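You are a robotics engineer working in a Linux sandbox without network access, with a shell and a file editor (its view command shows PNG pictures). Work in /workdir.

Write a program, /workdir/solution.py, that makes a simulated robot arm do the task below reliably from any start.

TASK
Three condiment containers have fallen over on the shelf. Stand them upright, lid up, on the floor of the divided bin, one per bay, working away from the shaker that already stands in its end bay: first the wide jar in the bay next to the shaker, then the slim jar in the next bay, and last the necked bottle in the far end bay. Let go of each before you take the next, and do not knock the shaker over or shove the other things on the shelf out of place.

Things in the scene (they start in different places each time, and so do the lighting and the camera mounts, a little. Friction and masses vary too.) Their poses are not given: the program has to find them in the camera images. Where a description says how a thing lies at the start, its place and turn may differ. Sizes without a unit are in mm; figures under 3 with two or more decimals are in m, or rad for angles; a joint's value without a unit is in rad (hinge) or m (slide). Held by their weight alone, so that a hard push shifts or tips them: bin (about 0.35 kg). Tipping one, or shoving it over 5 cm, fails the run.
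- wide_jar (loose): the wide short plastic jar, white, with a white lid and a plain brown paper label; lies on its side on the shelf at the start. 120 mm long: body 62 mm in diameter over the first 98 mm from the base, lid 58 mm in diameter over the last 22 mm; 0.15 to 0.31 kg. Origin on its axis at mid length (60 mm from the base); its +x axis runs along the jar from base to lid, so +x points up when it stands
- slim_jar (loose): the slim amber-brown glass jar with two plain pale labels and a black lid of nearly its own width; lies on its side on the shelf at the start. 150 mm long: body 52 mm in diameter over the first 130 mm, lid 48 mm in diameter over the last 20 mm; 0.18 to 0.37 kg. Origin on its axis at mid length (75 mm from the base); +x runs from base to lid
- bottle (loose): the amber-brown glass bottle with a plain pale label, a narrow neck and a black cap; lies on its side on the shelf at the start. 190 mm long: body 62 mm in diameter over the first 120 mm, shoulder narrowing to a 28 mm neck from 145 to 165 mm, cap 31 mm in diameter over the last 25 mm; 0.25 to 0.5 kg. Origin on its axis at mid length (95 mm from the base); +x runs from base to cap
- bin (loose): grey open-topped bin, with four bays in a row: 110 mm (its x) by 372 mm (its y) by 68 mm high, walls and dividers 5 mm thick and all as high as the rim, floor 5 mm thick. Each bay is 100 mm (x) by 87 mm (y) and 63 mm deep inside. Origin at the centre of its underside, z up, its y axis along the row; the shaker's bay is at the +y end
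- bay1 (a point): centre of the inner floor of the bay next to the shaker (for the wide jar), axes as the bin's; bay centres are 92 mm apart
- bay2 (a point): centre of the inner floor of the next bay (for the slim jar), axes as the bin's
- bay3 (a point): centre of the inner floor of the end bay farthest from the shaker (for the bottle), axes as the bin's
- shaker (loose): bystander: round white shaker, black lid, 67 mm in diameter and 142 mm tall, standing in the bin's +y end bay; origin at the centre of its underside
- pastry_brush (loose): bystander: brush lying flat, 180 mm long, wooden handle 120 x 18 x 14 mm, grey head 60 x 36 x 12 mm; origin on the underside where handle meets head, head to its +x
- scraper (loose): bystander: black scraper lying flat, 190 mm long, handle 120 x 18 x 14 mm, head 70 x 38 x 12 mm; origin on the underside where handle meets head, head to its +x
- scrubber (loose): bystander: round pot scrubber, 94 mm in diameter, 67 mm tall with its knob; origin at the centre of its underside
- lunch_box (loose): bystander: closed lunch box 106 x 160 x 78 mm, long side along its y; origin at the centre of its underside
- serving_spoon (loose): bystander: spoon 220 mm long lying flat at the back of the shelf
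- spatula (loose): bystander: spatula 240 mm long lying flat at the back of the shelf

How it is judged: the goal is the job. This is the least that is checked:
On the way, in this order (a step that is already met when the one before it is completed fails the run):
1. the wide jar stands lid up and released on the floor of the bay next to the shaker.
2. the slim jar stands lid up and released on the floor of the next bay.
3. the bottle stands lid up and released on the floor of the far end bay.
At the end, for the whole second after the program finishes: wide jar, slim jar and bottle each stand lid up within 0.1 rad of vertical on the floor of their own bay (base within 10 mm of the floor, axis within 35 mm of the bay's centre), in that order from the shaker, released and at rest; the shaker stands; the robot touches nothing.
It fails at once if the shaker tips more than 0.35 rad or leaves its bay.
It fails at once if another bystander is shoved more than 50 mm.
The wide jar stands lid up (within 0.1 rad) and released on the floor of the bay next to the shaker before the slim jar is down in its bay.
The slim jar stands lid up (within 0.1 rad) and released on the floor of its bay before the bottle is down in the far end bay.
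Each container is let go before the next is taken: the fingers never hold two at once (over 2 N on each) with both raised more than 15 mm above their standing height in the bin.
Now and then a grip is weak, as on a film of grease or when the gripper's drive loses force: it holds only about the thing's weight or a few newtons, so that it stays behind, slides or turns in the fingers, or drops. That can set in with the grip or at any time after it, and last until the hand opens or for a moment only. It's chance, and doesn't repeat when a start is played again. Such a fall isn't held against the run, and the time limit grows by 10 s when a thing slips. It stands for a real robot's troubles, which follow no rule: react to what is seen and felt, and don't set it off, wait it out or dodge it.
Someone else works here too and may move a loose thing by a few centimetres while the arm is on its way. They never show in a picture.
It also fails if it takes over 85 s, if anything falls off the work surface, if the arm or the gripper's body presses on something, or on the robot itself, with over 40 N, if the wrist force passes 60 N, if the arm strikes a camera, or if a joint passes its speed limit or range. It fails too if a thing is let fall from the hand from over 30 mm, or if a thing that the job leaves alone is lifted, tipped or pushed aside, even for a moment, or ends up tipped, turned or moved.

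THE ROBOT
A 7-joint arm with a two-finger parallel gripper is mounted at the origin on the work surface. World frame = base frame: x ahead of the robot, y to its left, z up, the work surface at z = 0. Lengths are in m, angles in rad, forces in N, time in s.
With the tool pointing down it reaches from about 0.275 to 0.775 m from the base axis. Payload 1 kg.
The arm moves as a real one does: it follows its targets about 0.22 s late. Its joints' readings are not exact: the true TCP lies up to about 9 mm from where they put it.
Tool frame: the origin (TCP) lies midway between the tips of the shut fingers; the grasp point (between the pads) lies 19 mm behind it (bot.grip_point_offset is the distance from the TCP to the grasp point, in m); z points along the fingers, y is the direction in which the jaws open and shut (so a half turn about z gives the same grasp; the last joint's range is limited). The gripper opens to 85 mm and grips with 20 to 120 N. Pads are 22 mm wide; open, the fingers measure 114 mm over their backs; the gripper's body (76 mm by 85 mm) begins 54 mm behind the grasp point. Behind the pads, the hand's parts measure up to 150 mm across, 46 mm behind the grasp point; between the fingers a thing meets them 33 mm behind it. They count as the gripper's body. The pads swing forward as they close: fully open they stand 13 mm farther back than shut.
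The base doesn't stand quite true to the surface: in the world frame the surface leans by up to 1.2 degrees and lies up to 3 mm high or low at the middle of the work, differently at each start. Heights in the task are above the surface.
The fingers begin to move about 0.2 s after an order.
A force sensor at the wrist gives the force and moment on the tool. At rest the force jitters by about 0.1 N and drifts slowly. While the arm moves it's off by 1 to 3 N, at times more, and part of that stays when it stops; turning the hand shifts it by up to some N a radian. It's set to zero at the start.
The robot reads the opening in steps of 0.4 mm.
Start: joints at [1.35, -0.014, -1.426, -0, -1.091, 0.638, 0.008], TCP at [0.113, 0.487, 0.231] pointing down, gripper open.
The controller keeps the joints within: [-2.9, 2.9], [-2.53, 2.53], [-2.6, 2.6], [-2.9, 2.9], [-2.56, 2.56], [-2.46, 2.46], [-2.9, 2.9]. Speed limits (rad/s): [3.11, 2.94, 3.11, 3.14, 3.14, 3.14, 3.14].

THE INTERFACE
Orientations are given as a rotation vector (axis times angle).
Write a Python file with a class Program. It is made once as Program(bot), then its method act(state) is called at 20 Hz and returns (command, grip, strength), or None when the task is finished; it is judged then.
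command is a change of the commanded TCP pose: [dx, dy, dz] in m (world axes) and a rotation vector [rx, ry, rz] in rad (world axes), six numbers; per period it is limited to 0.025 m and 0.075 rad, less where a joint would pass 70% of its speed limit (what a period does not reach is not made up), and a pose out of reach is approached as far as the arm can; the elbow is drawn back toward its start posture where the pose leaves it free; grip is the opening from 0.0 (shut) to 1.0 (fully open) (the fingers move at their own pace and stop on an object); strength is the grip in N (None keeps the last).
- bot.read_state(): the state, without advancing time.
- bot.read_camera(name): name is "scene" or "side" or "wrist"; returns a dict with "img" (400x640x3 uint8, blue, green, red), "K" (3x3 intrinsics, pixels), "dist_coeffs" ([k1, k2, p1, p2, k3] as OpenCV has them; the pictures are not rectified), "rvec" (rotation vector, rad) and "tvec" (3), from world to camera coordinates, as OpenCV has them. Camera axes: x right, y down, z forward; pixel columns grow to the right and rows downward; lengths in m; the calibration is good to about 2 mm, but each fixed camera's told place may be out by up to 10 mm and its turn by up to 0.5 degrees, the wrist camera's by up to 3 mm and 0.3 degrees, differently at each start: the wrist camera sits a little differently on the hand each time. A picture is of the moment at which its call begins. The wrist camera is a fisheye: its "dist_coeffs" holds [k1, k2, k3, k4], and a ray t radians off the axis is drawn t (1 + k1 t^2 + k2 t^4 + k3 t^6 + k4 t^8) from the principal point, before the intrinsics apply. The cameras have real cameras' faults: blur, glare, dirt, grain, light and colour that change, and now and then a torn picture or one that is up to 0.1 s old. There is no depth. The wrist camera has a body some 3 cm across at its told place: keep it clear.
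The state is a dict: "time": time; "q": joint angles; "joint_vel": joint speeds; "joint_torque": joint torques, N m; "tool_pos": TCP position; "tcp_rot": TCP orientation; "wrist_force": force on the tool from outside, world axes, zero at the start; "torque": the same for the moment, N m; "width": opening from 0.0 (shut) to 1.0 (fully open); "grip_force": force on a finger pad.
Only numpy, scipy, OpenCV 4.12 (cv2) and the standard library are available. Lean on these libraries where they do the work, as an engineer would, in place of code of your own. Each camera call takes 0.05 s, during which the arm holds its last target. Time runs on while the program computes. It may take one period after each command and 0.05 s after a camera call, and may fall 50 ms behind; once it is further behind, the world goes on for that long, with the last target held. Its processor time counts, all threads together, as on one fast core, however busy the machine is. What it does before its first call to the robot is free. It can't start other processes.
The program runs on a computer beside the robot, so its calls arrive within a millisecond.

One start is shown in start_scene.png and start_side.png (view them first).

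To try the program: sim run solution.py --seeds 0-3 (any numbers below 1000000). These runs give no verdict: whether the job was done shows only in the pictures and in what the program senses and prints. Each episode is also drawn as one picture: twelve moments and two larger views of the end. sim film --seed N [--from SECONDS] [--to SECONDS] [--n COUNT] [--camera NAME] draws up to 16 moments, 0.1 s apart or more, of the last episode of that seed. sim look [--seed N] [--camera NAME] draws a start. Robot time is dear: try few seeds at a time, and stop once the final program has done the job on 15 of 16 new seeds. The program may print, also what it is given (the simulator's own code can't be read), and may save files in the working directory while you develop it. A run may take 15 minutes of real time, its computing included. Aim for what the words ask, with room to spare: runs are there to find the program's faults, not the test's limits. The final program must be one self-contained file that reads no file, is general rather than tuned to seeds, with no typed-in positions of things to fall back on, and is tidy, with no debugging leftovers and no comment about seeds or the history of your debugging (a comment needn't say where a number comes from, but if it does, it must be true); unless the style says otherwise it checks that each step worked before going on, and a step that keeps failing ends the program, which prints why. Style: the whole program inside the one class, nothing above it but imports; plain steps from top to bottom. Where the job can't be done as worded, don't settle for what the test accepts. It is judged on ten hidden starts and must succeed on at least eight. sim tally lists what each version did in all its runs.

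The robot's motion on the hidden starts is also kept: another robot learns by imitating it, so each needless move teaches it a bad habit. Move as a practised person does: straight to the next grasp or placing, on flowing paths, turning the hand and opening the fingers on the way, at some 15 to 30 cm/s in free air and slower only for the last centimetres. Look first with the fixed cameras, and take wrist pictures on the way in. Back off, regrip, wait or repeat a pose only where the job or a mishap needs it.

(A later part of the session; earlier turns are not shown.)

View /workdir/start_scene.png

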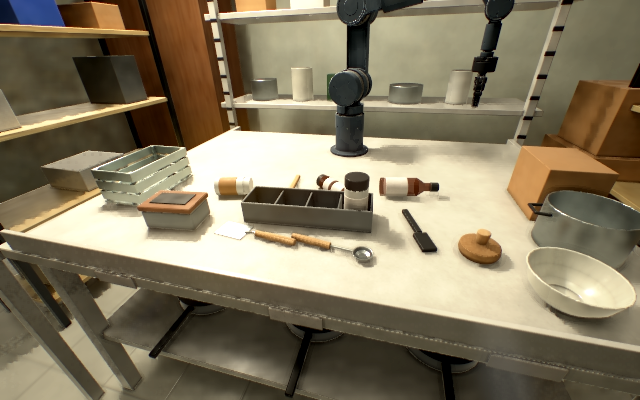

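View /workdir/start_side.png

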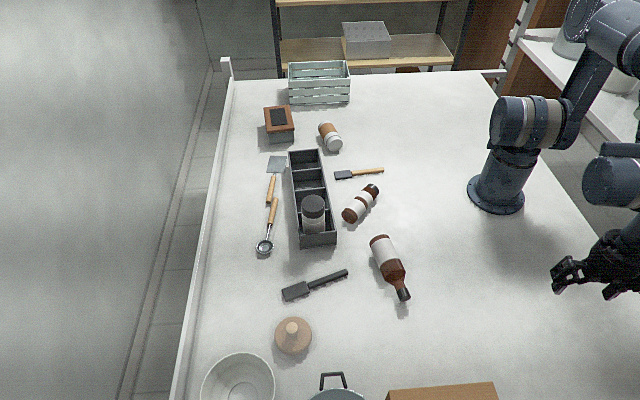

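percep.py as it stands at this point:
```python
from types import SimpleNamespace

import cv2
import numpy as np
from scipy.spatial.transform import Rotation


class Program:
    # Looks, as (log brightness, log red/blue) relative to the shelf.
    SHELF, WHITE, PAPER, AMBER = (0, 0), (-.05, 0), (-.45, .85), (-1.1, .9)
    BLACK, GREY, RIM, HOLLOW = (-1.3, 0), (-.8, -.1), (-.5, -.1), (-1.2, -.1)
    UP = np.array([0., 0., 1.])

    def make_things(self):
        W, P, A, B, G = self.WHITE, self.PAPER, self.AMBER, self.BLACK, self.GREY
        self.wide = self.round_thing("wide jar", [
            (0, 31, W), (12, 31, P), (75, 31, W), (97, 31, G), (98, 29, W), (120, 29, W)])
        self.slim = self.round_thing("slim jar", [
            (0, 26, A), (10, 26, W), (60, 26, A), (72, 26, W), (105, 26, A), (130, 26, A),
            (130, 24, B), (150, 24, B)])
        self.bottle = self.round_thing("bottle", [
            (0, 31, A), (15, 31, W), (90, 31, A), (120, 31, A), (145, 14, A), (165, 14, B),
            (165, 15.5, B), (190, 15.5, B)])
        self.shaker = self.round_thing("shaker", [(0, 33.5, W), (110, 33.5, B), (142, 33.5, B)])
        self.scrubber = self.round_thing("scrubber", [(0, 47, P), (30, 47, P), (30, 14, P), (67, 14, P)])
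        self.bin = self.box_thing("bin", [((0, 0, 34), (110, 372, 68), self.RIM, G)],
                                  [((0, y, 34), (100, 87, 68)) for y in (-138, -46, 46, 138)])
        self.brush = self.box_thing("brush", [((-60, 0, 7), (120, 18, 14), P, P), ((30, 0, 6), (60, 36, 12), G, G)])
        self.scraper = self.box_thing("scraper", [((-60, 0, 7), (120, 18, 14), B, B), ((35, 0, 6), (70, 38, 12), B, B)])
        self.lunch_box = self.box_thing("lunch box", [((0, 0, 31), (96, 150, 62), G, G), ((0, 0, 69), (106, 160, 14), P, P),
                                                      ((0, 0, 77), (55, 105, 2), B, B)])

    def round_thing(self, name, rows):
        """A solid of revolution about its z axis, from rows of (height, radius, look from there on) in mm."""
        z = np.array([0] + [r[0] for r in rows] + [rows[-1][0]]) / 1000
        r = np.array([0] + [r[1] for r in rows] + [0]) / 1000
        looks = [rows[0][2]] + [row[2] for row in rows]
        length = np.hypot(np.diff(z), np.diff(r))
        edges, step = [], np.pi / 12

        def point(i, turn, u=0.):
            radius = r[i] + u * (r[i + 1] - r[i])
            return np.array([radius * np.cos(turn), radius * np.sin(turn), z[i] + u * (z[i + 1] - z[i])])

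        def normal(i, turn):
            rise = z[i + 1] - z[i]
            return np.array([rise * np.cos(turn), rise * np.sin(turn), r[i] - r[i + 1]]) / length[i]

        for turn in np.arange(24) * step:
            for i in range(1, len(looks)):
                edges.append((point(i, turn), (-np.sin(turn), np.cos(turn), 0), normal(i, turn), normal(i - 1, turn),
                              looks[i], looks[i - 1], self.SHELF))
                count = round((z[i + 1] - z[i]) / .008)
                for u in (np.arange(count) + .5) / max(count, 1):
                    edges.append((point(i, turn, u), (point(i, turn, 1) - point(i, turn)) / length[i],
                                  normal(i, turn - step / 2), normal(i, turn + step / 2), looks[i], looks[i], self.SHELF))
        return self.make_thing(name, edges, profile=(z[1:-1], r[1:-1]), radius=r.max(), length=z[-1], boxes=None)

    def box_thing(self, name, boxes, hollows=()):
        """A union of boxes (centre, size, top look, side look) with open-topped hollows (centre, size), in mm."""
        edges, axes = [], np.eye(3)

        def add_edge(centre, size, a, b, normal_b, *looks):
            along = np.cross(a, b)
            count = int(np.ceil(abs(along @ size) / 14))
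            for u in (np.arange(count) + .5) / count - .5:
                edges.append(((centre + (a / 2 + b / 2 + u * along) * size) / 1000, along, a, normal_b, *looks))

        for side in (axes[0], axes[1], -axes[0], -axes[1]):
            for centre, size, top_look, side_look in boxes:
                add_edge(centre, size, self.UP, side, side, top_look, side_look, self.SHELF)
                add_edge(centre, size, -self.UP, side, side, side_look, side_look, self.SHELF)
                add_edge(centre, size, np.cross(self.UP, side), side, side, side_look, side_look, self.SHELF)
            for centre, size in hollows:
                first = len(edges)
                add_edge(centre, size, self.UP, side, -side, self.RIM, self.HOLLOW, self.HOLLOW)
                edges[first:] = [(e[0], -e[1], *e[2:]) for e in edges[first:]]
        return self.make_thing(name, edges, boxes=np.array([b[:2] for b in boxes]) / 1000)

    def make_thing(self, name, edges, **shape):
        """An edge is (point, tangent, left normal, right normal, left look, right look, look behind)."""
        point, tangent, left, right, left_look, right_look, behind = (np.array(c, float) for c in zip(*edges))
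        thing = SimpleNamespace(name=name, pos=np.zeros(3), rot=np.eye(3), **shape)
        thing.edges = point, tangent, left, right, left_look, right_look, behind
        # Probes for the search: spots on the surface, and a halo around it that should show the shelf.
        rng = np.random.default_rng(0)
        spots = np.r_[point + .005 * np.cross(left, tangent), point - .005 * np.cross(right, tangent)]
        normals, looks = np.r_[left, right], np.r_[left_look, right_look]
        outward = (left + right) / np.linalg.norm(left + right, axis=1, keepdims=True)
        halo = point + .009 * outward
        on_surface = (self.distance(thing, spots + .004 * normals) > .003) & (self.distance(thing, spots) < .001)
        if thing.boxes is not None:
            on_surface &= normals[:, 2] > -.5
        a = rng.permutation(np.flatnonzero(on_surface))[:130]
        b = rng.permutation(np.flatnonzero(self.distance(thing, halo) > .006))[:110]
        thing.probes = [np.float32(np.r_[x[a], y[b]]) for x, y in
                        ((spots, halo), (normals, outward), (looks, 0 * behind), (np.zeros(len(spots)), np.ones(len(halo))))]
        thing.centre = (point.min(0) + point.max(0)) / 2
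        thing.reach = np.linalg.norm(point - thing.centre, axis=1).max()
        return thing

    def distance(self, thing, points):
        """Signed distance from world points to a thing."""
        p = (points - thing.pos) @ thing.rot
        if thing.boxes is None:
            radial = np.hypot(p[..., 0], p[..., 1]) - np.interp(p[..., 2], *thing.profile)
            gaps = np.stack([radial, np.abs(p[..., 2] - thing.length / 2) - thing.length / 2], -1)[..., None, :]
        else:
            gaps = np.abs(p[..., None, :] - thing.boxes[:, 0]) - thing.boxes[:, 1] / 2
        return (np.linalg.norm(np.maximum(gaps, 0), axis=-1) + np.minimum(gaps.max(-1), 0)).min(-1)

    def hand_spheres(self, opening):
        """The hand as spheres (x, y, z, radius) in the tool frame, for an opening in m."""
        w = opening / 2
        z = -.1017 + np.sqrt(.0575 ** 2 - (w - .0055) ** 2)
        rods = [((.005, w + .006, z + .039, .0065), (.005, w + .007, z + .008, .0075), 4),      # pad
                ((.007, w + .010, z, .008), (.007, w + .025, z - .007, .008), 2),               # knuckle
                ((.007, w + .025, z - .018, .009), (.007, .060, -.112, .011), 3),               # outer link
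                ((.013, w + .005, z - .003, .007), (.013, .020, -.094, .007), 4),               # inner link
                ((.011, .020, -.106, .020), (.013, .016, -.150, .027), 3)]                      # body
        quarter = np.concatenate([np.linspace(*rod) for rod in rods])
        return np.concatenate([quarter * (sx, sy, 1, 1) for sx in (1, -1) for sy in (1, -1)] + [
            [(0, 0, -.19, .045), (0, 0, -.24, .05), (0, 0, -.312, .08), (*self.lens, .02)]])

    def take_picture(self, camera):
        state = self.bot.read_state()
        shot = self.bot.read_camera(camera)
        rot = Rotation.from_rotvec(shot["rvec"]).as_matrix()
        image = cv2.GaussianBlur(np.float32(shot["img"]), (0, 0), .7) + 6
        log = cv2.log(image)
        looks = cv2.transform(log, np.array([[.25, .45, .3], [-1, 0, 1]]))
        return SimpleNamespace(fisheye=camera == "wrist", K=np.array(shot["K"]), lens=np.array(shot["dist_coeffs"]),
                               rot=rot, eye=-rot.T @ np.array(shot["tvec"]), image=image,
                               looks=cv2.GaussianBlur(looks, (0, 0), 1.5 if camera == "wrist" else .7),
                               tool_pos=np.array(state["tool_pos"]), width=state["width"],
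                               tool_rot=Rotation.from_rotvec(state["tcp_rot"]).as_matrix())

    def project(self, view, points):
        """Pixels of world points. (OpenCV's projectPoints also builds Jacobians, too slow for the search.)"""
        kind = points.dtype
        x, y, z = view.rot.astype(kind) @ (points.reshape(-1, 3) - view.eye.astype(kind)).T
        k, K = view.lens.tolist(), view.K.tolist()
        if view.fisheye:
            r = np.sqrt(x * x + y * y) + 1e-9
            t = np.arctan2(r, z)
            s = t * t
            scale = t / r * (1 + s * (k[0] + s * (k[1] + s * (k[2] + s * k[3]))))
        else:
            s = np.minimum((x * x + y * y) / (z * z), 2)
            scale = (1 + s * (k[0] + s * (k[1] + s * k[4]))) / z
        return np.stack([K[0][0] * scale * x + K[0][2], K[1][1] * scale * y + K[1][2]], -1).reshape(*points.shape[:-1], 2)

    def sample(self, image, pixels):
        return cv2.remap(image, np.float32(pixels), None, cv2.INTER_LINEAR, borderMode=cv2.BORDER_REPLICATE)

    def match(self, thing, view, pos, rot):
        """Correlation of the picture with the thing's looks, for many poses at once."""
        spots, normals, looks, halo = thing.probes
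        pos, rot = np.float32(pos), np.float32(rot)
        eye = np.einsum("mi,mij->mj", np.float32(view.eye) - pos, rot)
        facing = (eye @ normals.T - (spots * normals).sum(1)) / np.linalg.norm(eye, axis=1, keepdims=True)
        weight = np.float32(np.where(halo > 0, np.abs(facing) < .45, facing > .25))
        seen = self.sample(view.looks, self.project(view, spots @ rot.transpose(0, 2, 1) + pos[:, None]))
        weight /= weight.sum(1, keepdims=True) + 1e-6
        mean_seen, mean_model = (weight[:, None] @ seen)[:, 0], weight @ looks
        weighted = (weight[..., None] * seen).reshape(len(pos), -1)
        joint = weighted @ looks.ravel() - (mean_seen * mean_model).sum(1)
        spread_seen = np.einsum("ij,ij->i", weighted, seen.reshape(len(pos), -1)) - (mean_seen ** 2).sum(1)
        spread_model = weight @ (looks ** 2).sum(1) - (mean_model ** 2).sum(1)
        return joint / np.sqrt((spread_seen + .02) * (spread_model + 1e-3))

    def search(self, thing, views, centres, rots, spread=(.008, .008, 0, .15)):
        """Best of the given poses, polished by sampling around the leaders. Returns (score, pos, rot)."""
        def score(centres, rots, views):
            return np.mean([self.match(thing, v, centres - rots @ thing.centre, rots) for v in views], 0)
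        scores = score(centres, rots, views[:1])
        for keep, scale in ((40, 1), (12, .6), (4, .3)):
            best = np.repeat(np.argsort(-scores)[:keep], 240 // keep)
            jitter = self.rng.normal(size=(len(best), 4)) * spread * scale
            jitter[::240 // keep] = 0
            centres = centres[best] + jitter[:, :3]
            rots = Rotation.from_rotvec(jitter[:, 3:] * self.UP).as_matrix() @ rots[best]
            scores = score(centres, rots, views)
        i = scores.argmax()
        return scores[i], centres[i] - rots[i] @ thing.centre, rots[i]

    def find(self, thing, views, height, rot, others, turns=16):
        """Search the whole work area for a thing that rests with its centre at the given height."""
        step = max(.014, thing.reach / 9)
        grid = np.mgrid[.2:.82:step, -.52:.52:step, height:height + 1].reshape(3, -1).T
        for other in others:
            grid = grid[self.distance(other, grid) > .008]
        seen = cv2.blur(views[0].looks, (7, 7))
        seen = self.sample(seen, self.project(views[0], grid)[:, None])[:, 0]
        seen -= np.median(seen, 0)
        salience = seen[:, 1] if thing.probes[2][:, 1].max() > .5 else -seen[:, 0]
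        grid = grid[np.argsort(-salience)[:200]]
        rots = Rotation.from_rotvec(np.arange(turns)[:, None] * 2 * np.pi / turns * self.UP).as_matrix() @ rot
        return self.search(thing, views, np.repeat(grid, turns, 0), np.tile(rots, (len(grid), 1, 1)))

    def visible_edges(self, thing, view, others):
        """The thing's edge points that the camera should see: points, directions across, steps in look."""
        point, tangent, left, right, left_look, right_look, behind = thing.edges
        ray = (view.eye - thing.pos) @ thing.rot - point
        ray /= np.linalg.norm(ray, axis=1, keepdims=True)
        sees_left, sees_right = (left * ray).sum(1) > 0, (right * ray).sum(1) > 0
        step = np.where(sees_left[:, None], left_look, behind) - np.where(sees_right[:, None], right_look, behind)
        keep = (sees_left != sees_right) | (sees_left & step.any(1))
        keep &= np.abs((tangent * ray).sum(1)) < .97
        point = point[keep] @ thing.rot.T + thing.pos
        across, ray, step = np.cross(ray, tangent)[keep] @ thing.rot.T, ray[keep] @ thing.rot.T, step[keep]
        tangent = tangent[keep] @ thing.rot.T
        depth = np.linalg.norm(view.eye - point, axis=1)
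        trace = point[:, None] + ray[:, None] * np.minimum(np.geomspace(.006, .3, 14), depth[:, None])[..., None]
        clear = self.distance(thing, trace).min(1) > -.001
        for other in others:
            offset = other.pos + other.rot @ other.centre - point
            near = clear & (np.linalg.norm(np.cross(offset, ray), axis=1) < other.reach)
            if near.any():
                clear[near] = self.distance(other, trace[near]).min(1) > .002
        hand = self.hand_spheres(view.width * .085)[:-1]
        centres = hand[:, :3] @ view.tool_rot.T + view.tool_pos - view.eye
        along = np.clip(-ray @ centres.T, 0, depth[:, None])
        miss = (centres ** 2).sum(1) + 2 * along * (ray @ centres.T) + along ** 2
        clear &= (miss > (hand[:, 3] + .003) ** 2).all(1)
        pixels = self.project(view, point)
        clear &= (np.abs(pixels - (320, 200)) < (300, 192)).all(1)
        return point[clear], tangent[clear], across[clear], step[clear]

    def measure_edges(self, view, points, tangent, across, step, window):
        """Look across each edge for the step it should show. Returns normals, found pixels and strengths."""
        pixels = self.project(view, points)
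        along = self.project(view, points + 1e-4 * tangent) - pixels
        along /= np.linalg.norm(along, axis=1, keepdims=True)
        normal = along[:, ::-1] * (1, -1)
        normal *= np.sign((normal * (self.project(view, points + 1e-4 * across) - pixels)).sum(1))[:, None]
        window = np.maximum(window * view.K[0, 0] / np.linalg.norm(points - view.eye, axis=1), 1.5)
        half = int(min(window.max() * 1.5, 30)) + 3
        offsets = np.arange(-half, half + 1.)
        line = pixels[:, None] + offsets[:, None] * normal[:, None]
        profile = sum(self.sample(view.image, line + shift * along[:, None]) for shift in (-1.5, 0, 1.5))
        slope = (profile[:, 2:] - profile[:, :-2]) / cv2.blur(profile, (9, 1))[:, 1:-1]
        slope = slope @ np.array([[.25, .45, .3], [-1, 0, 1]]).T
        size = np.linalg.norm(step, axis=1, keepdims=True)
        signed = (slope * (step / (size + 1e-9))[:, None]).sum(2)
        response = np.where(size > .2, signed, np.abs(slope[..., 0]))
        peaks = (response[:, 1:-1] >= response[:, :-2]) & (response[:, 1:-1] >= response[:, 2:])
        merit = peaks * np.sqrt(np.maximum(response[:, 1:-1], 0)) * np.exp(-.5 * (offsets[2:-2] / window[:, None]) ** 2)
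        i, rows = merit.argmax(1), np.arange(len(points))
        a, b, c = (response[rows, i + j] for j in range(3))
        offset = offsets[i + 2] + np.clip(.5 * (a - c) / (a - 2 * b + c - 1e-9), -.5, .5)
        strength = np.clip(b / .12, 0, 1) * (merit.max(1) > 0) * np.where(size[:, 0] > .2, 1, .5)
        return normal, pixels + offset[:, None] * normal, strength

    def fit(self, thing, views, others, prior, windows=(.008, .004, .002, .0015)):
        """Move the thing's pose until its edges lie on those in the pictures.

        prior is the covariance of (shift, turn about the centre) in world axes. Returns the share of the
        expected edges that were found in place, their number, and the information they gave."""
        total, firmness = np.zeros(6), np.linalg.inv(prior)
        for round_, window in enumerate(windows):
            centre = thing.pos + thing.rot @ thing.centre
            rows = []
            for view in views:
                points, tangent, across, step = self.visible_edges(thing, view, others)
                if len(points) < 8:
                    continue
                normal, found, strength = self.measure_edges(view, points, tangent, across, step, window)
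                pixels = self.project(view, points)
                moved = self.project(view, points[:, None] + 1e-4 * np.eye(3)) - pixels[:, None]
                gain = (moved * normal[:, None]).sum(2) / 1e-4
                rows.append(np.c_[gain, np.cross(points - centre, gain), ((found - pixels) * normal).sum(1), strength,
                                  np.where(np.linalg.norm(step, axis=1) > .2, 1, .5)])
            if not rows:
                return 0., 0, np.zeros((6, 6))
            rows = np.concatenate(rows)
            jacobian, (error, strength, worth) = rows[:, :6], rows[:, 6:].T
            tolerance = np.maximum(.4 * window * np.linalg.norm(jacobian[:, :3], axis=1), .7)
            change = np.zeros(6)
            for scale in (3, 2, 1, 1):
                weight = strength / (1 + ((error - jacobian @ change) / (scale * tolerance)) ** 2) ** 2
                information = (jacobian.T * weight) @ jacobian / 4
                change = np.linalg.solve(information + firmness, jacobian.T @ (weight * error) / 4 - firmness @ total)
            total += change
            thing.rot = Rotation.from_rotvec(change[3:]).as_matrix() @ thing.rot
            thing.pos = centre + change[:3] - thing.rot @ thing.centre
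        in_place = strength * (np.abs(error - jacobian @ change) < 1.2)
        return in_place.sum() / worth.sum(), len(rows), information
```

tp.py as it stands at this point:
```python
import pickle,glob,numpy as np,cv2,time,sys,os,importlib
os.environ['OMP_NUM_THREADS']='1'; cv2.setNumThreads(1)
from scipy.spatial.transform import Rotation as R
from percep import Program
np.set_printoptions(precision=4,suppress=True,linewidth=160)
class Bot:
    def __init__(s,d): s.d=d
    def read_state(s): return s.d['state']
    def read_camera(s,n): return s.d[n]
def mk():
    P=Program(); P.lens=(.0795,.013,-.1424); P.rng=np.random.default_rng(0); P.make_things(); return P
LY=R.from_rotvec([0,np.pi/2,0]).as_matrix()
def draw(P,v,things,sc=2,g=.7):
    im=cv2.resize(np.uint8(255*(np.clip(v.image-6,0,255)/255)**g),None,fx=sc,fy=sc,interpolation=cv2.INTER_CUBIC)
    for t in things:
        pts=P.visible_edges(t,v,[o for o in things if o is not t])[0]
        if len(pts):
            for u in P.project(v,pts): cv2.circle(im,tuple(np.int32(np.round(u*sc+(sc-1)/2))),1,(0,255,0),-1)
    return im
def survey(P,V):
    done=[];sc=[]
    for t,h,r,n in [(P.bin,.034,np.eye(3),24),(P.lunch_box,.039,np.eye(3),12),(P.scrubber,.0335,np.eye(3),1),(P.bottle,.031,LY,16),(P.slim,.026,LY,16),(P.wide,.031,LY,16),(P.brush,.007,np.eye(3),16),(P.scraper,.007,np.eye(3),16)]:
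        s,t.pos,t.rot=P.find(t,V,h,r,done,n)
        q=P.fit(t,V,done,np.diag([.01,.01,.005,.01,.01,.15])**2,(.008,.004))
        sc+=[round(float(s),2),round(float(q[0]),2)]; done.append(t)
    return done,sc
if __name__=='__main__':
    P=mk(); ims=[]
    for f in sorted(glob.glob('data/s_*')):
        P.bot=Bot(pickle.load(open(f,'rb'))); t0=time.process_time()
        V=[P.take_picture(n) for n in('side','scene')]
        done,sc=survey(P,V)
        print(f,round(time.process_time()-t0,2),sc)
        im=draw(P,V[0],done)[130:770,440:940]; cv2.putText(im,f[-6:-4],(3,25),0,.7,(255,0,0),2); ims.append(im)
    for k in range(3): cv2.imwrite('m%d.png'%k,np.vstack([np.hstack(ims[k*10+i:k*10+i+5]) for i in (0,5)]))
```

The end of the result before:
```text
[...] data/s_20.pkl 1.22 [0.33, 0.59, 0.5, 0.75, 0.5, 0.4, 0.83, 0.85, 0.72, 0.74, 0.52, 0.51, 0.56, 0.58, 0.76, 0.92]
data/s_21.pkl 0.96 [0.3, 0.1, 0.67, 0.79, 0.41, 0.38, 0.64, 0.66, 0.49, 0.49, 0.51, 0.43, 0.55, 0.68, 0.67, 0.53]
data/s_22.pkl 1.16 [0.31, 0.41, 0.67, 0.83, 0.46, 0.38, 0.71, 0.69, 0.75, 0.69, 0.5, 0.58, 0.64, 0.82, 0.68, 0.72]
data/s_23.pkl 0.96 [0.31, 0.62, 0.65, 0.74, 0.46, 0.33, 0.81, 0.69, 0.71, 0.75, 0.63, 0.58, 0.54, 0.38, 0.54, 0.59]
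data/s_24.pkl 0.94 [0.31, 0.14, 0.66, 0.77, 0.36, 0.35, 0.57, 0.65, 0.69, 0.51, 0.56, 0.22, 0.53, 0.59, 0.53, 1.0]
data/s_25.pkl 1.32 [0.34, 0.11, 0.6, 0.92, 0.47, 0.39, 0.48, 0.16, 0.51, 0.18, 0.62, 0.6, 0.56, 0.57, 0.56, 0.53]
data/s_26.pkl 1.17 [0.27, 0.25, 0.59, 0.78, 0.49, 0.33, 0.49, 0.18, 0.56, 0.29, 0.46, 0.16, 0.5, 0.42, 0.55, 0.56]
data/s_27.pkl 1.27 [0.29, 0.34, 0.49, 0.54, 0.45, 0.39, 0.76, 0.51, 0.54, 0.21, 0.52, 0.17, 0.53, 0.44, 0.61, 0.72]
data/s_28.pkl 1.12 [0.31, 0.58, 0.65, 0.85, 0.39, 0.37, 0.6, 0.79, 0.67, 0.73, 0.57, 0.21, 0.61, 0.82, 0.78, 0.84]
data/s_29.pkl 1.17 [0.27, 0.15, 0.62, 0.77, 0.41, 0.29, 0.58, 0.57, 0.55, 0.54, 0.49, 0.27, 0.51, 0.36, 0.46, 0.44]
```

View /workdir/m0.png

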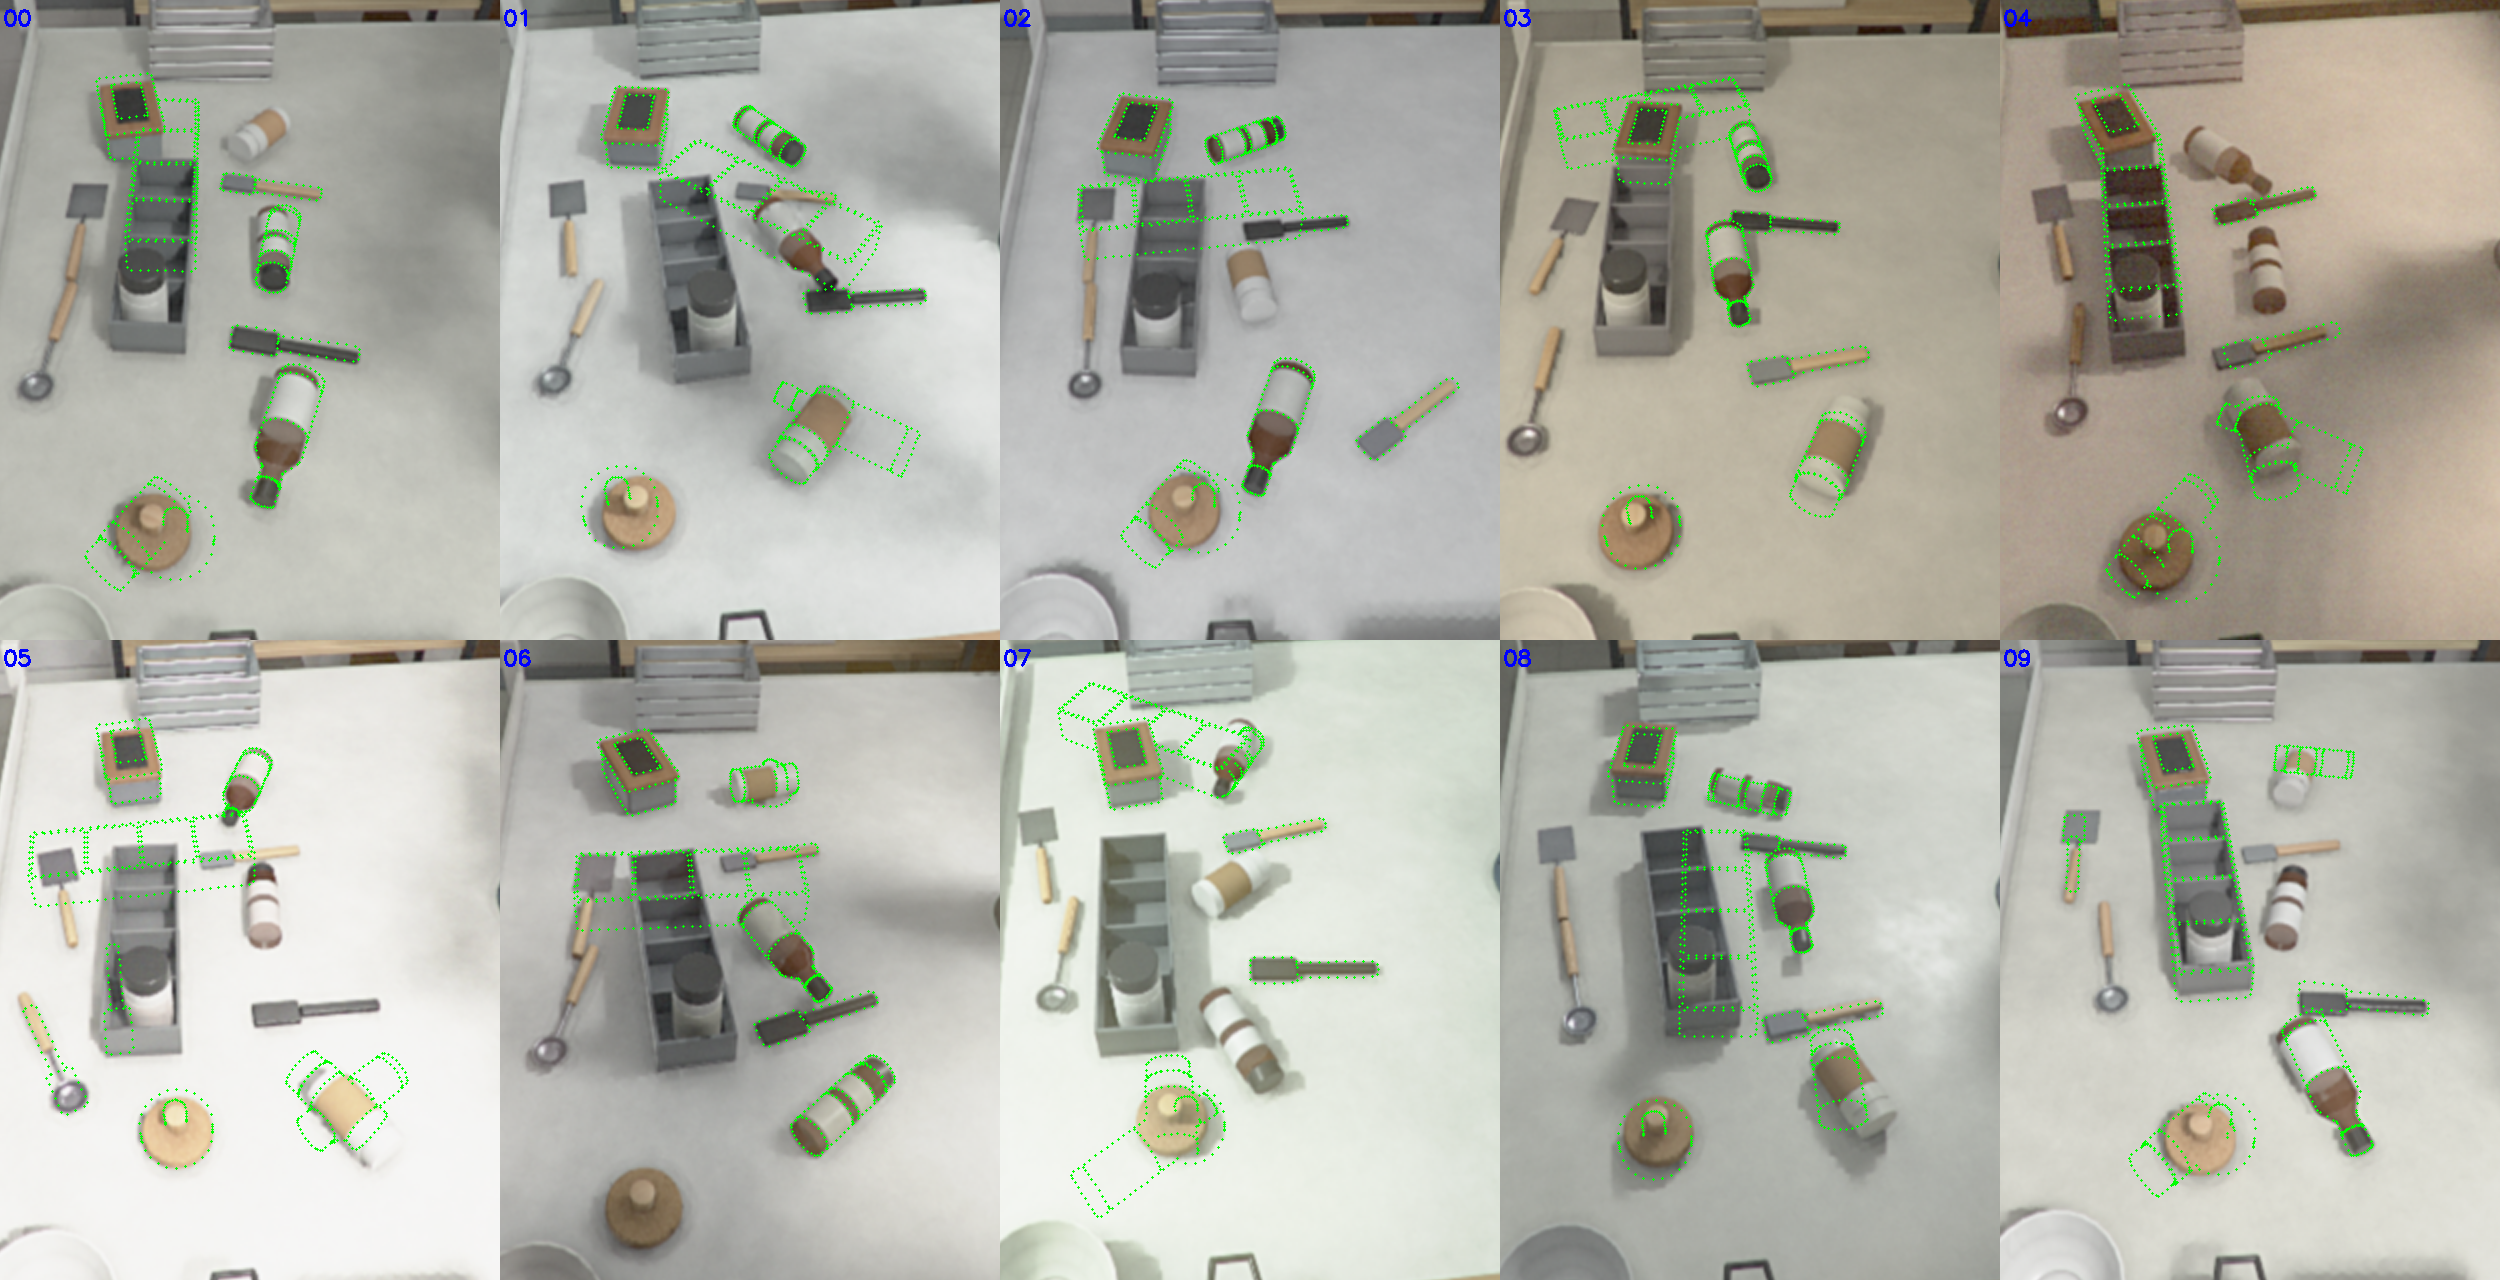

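```bash
cd /workdir; python3 - <<'E'
s=open('percep.py').read()
a=s.index("        # Probes for the search"); b=s.index("        thing.centre =")
s=s[:a]+'''        # Probes for the search: spots on the surface, and a halo that shows the shelf beside an outline.
        rng = np.random.default_rng(0)
        spots = np.r_[point + .005 * np.cross(left, tangent), point - .005 * np.cross(right, tangent)]
        normals, looks = np.r_[left, right], np.r_[left_look, right_look]
        outward = (left + right) / np.linalg.norm(left + right, axis=1, keepdims=True)
        bend = np.linalg.norm(left - right, axis=1, keepdims=True) / 2
        fan = (left - right) / 2 * np.maximum(1, .35 / (bend + 1e-9))
        halo = point + .009 * outward
        on_surface = (self.distance(thing, spots + .004 * normals) > .003) & (self.distance(thing, spots) < .001)
        a = rng.permutation(np.flatnonzero(on_surface))[:150]
        b = rng.permutation(np.flatnonzero((self.distance(thing, halo) > .007) & (bend[:, 0] > .01)))[:130]
        thing.probes = [np.float32(np.r_[x[a], y[b]]) for x, y in (
            (spots, halo), (normals, outward + fan), (normals, fan - outward), (looks, 0 * behind))]
'''+s[b:]
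a=s.index("        spots, normals, looks, halo = thing.probes"); b=s.index("        seen = self.sample(view.looks")
s=s[:a]+'''        spots, first, second, looks = thing.probes
        pos, rot = np.float32(pos), np.float32(rot)
        eye = np.einsum("mi,mij->mj", np.float32(view.eye) - pos, rot)
        facing = [(eye @ n.T - (spots * n).sum(1)) / np.linalg.norm(eye, axis=1, keepdims=True) for n in (first, second)]
        weight = np.float32(np.where((first == second).all(1), facing[0] > .25, facing[0] * facing[1] > 0))
'''+s[b:]
s=s.replace("thing.probes[2][:, 1]","thing.probes[3][:, 1]")
open('percep.py','w').write(s)
s=open('tp.py').read()
s=s.replace("s,t.pos,t.rot=P.find(t,V,h,r,done,n)","V=V[:1];s,t.pos,t.rot=P.find(t,V,h,r,done,n)")
open('tp.py','w').write(s)
E
export OMP_NUM_THREADS=1 OPENBLAS_NUM_THREADS=1; python3 tp.py
```

View /workdir/m0.png

```text
data/s_00.pkl 1.27 [0.44, 0.22, 0.8, 0.8, 0.64, 0.18, 0.8, 0.79, 0.72, 0.89, 0.78, 0.71, 0.8, 1.0, 0.91, 0.86]
data/s_01.pkl 0.95 [0.65, 0.56, 0.8, 0.96, 0.61, 0.25, 0.76, 0.81, 0.79, 0.89, 0.81, 0.71, 0.79, 0.0, 0.75, 0.92]
data/s_02.pkl 1.04 [0.48, 0.3, 0.77, 0.86, 0.69, 0.16, 0.89, 0.85, 0.81, 0.81, 0.79, 0.54, 0.85, 0.95, 0.89, 0.97]
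data/s_03.pkl 1.49 [0.58, 0.63, 0.76, 0.88, 0.59, 0.23, 0.77, 0.81, 0.72, 0.86, 0.69, 0.5, 0.8, 1.0, 0.87, 0.92]
data/s_04.pkl 1.2 [0.5, 0.4, 0.47, 0.18, 0.55, 0.17, 0.72, 0.83, 0.8, 0.86, 0.75, 0.29, 0.75, 0.95, 0.75, 0.95]
data/s_05.pkl 1.42 [0.51, 0.37, 0.8, 0.83, 0.64, 0.16, 0.77, 0.82, 0.71, 0.71, 0.8, 0.48, 0.63, 1.0, 0.89, 0.93]
data/s_06.pkl 1.11 [0.72, 0.59, 0.75, 0.92, 0.64, 0.3, 0.83, 0.81, 0.79, 0.8, 0.78, 0.66, 0.77, 0.95, 0.82, 0.95]
data/s_07.pkl 1.37 [0.63, 0.59, 0.77, 0.91, 0.58, 0.14, 0.76, 0.82, 0.67, 0.42, 0.67, 0.31, 0.79, 1.0, 0.87, 0.95]
data/s_08.pkl 1.07 [0.73, 0.61, 0.7, 0.98, 0.56, 0.15, 0.74, 0.76, 0.62, 0.36, 0.59, 0.28, 0.7, 0.0, 0.85, 0.92]
data/s_09.pkl 1.3 [0.48, 0.44, 0.45, 0.16, 0.62, 0.08, 0.58, 0.14, 0.72, 0.82, 0.69, 0.67, 0.78, 1.0, 0.86, 0.88]
data/s_10.pkl 1.04 [0.49, 0.23, 0.8, 0.99, 0.61, 0.1, 0.82, 0.85, 0.74, 0.83, 0.72, 0.45, 0.75, 0.0, 0.86, 0.95]
data/s_11.pkl 1.43 [0.6, 0.32, 0.77, 0.99, 0.62, 0.09, 0.78, 0.76, 0.61, 0.17, 0.61, 0.75, 0.77, 0.0, 0.81, 0.9]
data/s_12.pkl 0.98 [0.66, 0.76, 0.53, 0.24, 0.57, 0.17, 0.7, 0.79, 0.58, 0.35, 0.65, 0.6, 0.69, 0.55, 0.72, 0.94]
data/s_13.pkl 1.3 [0.49, 0.48, 0.82, 0.98, 0.58, 0.23, 0.86, 0.77, 0.85, 0.93, 0.75, 0.76, 0.83, 1.0, 0.72, 0.92]
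data/s_14.pkl 0.9 [0.51, 0.39, 0.72, 0.94, 0.62, 0.21, 0.8, 0.81, 0.76, 0.86, 0.69, 0.53, 0.71, 0.0, 0.86, 0.93]
data/s_15.pkl 0.84 [0.62, 0.57, 0.63, 0.85, 0.67, 0.21, 0.69, 0.77, 0.62, 0.18, 0.82, 0.8, 0.73, 0.0, 0.91, 0.95]
data/s_16.pkl 1.04 [0.57, 0.44, 0.62, 0.96, 0.6, 0.21, 0.72, 0.79, 0.75, 0.85, 0.68, 0.83, 0.71, 0.0, 0.83, 0.95]
data/s_17.pkl 0.92 [0.49, 0.41, 0.8, 0.87, 0.65, 0.23, 0.77, 0.83, 0.86, 0.75, 0.74, 0.66, 0.81, 0.99, 0.88, 0.95]
data/s_18.pkl 1.1 [0.54, 0.47, 0.72, 0.86, 0.59, 0.08, 0.83, 0.8, 0.82, 0.87, 0.7, 0.7, 0.7, 0.97, 0.88, 0.85]
data/s_19.pkl 0.96 [0.58, 0.64, 0.51, 0.16, 0.52, 0.3, 0.77, 0.8, 0.66, 0.29, 0.65, 0.32, 0.66, 0.53, 0.8, 0.97]
data/s_20.pkl 1.3 [0.46, 0.33, 0.72, 1.0, 0.59, 0.19, 0.85, 0.83, 0.64, 0.44, 0.62, 0.36, 0.66, 0.93, 0.87, 0.9]
data/s_21.pkl 1.02 [0.57, 0.72, 0.78, 0.89, 0.63, 0.18, 0.76, 0.79, 0.79, 0.87, 0.66, 0.59, 0.76, 0.0, 0.87, 0.95]
data/s_22.pkl 1.32 [0.49, 0.26, 0.75, 0.95, 0.63, 0.1, 0.82, 0.83, 0.78, 0.86, 0.64, 0.26, 0.79, 1.0, 0.88, 0.97]
data/s_23.pkl 1.01 [0.72, 0.54, 0.74, 0.91, 0.59, 0.31, 0.86, 0.85, 0.85, 0.84, 0.62, 0.38, 0.75, 0.0, 0.9, 0.97]
data/s_24.pkl 1.14 [0.56, 0.61, 0.8, 0.92, 0.66, 0.15, 0.79, 0.84, 0.84, 0.77, 0.74, 0.6, 0.81, 1.0, 0.85, 0.97]
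data/s_25.pkl 1.03 [0.46, 0.29, 0.45, 0.21, 0.71, 0.15, 0.78, 0.84, 0.76, 0.87, 0.77, 0.77, 0.68, 0.83, 0.91, 0.9]
data/s_26.pkl 1.11 [0.61, 0.62, 0.78, 0.97, 0.61, 0.15, 0.82, 0.82, 0.66, 0.36, 0.61, 0.25, 0.8, 0.0, 0.88, 0.81]
data/s_27.pkl 0.92 [0.69, 0.58, 0.73, 0.89, 0.6, 0.1, 0.84, 0.79, 0.82, 0.88, 0.69, 0.7, 0.69, 0.94, 0.88, 0.97]
data/s_28.pkl 1.05 [0.74, 0.58, 0.6, 0.94, 0.58, 0.34, 0.75, 0.81, 0.83, 0.84, 0.65, 0.78, 0.72, 0.0, 0.88, 0.82]
data/s_29.pkl 0.96 [0.47, 0.36, 0.47, 0.14, 0.57, 0.11, 0.84, 0.84, 0.76, 0.9, 0.56, 0.23, 0.79, 0.6, 0.89, 0.82]
```

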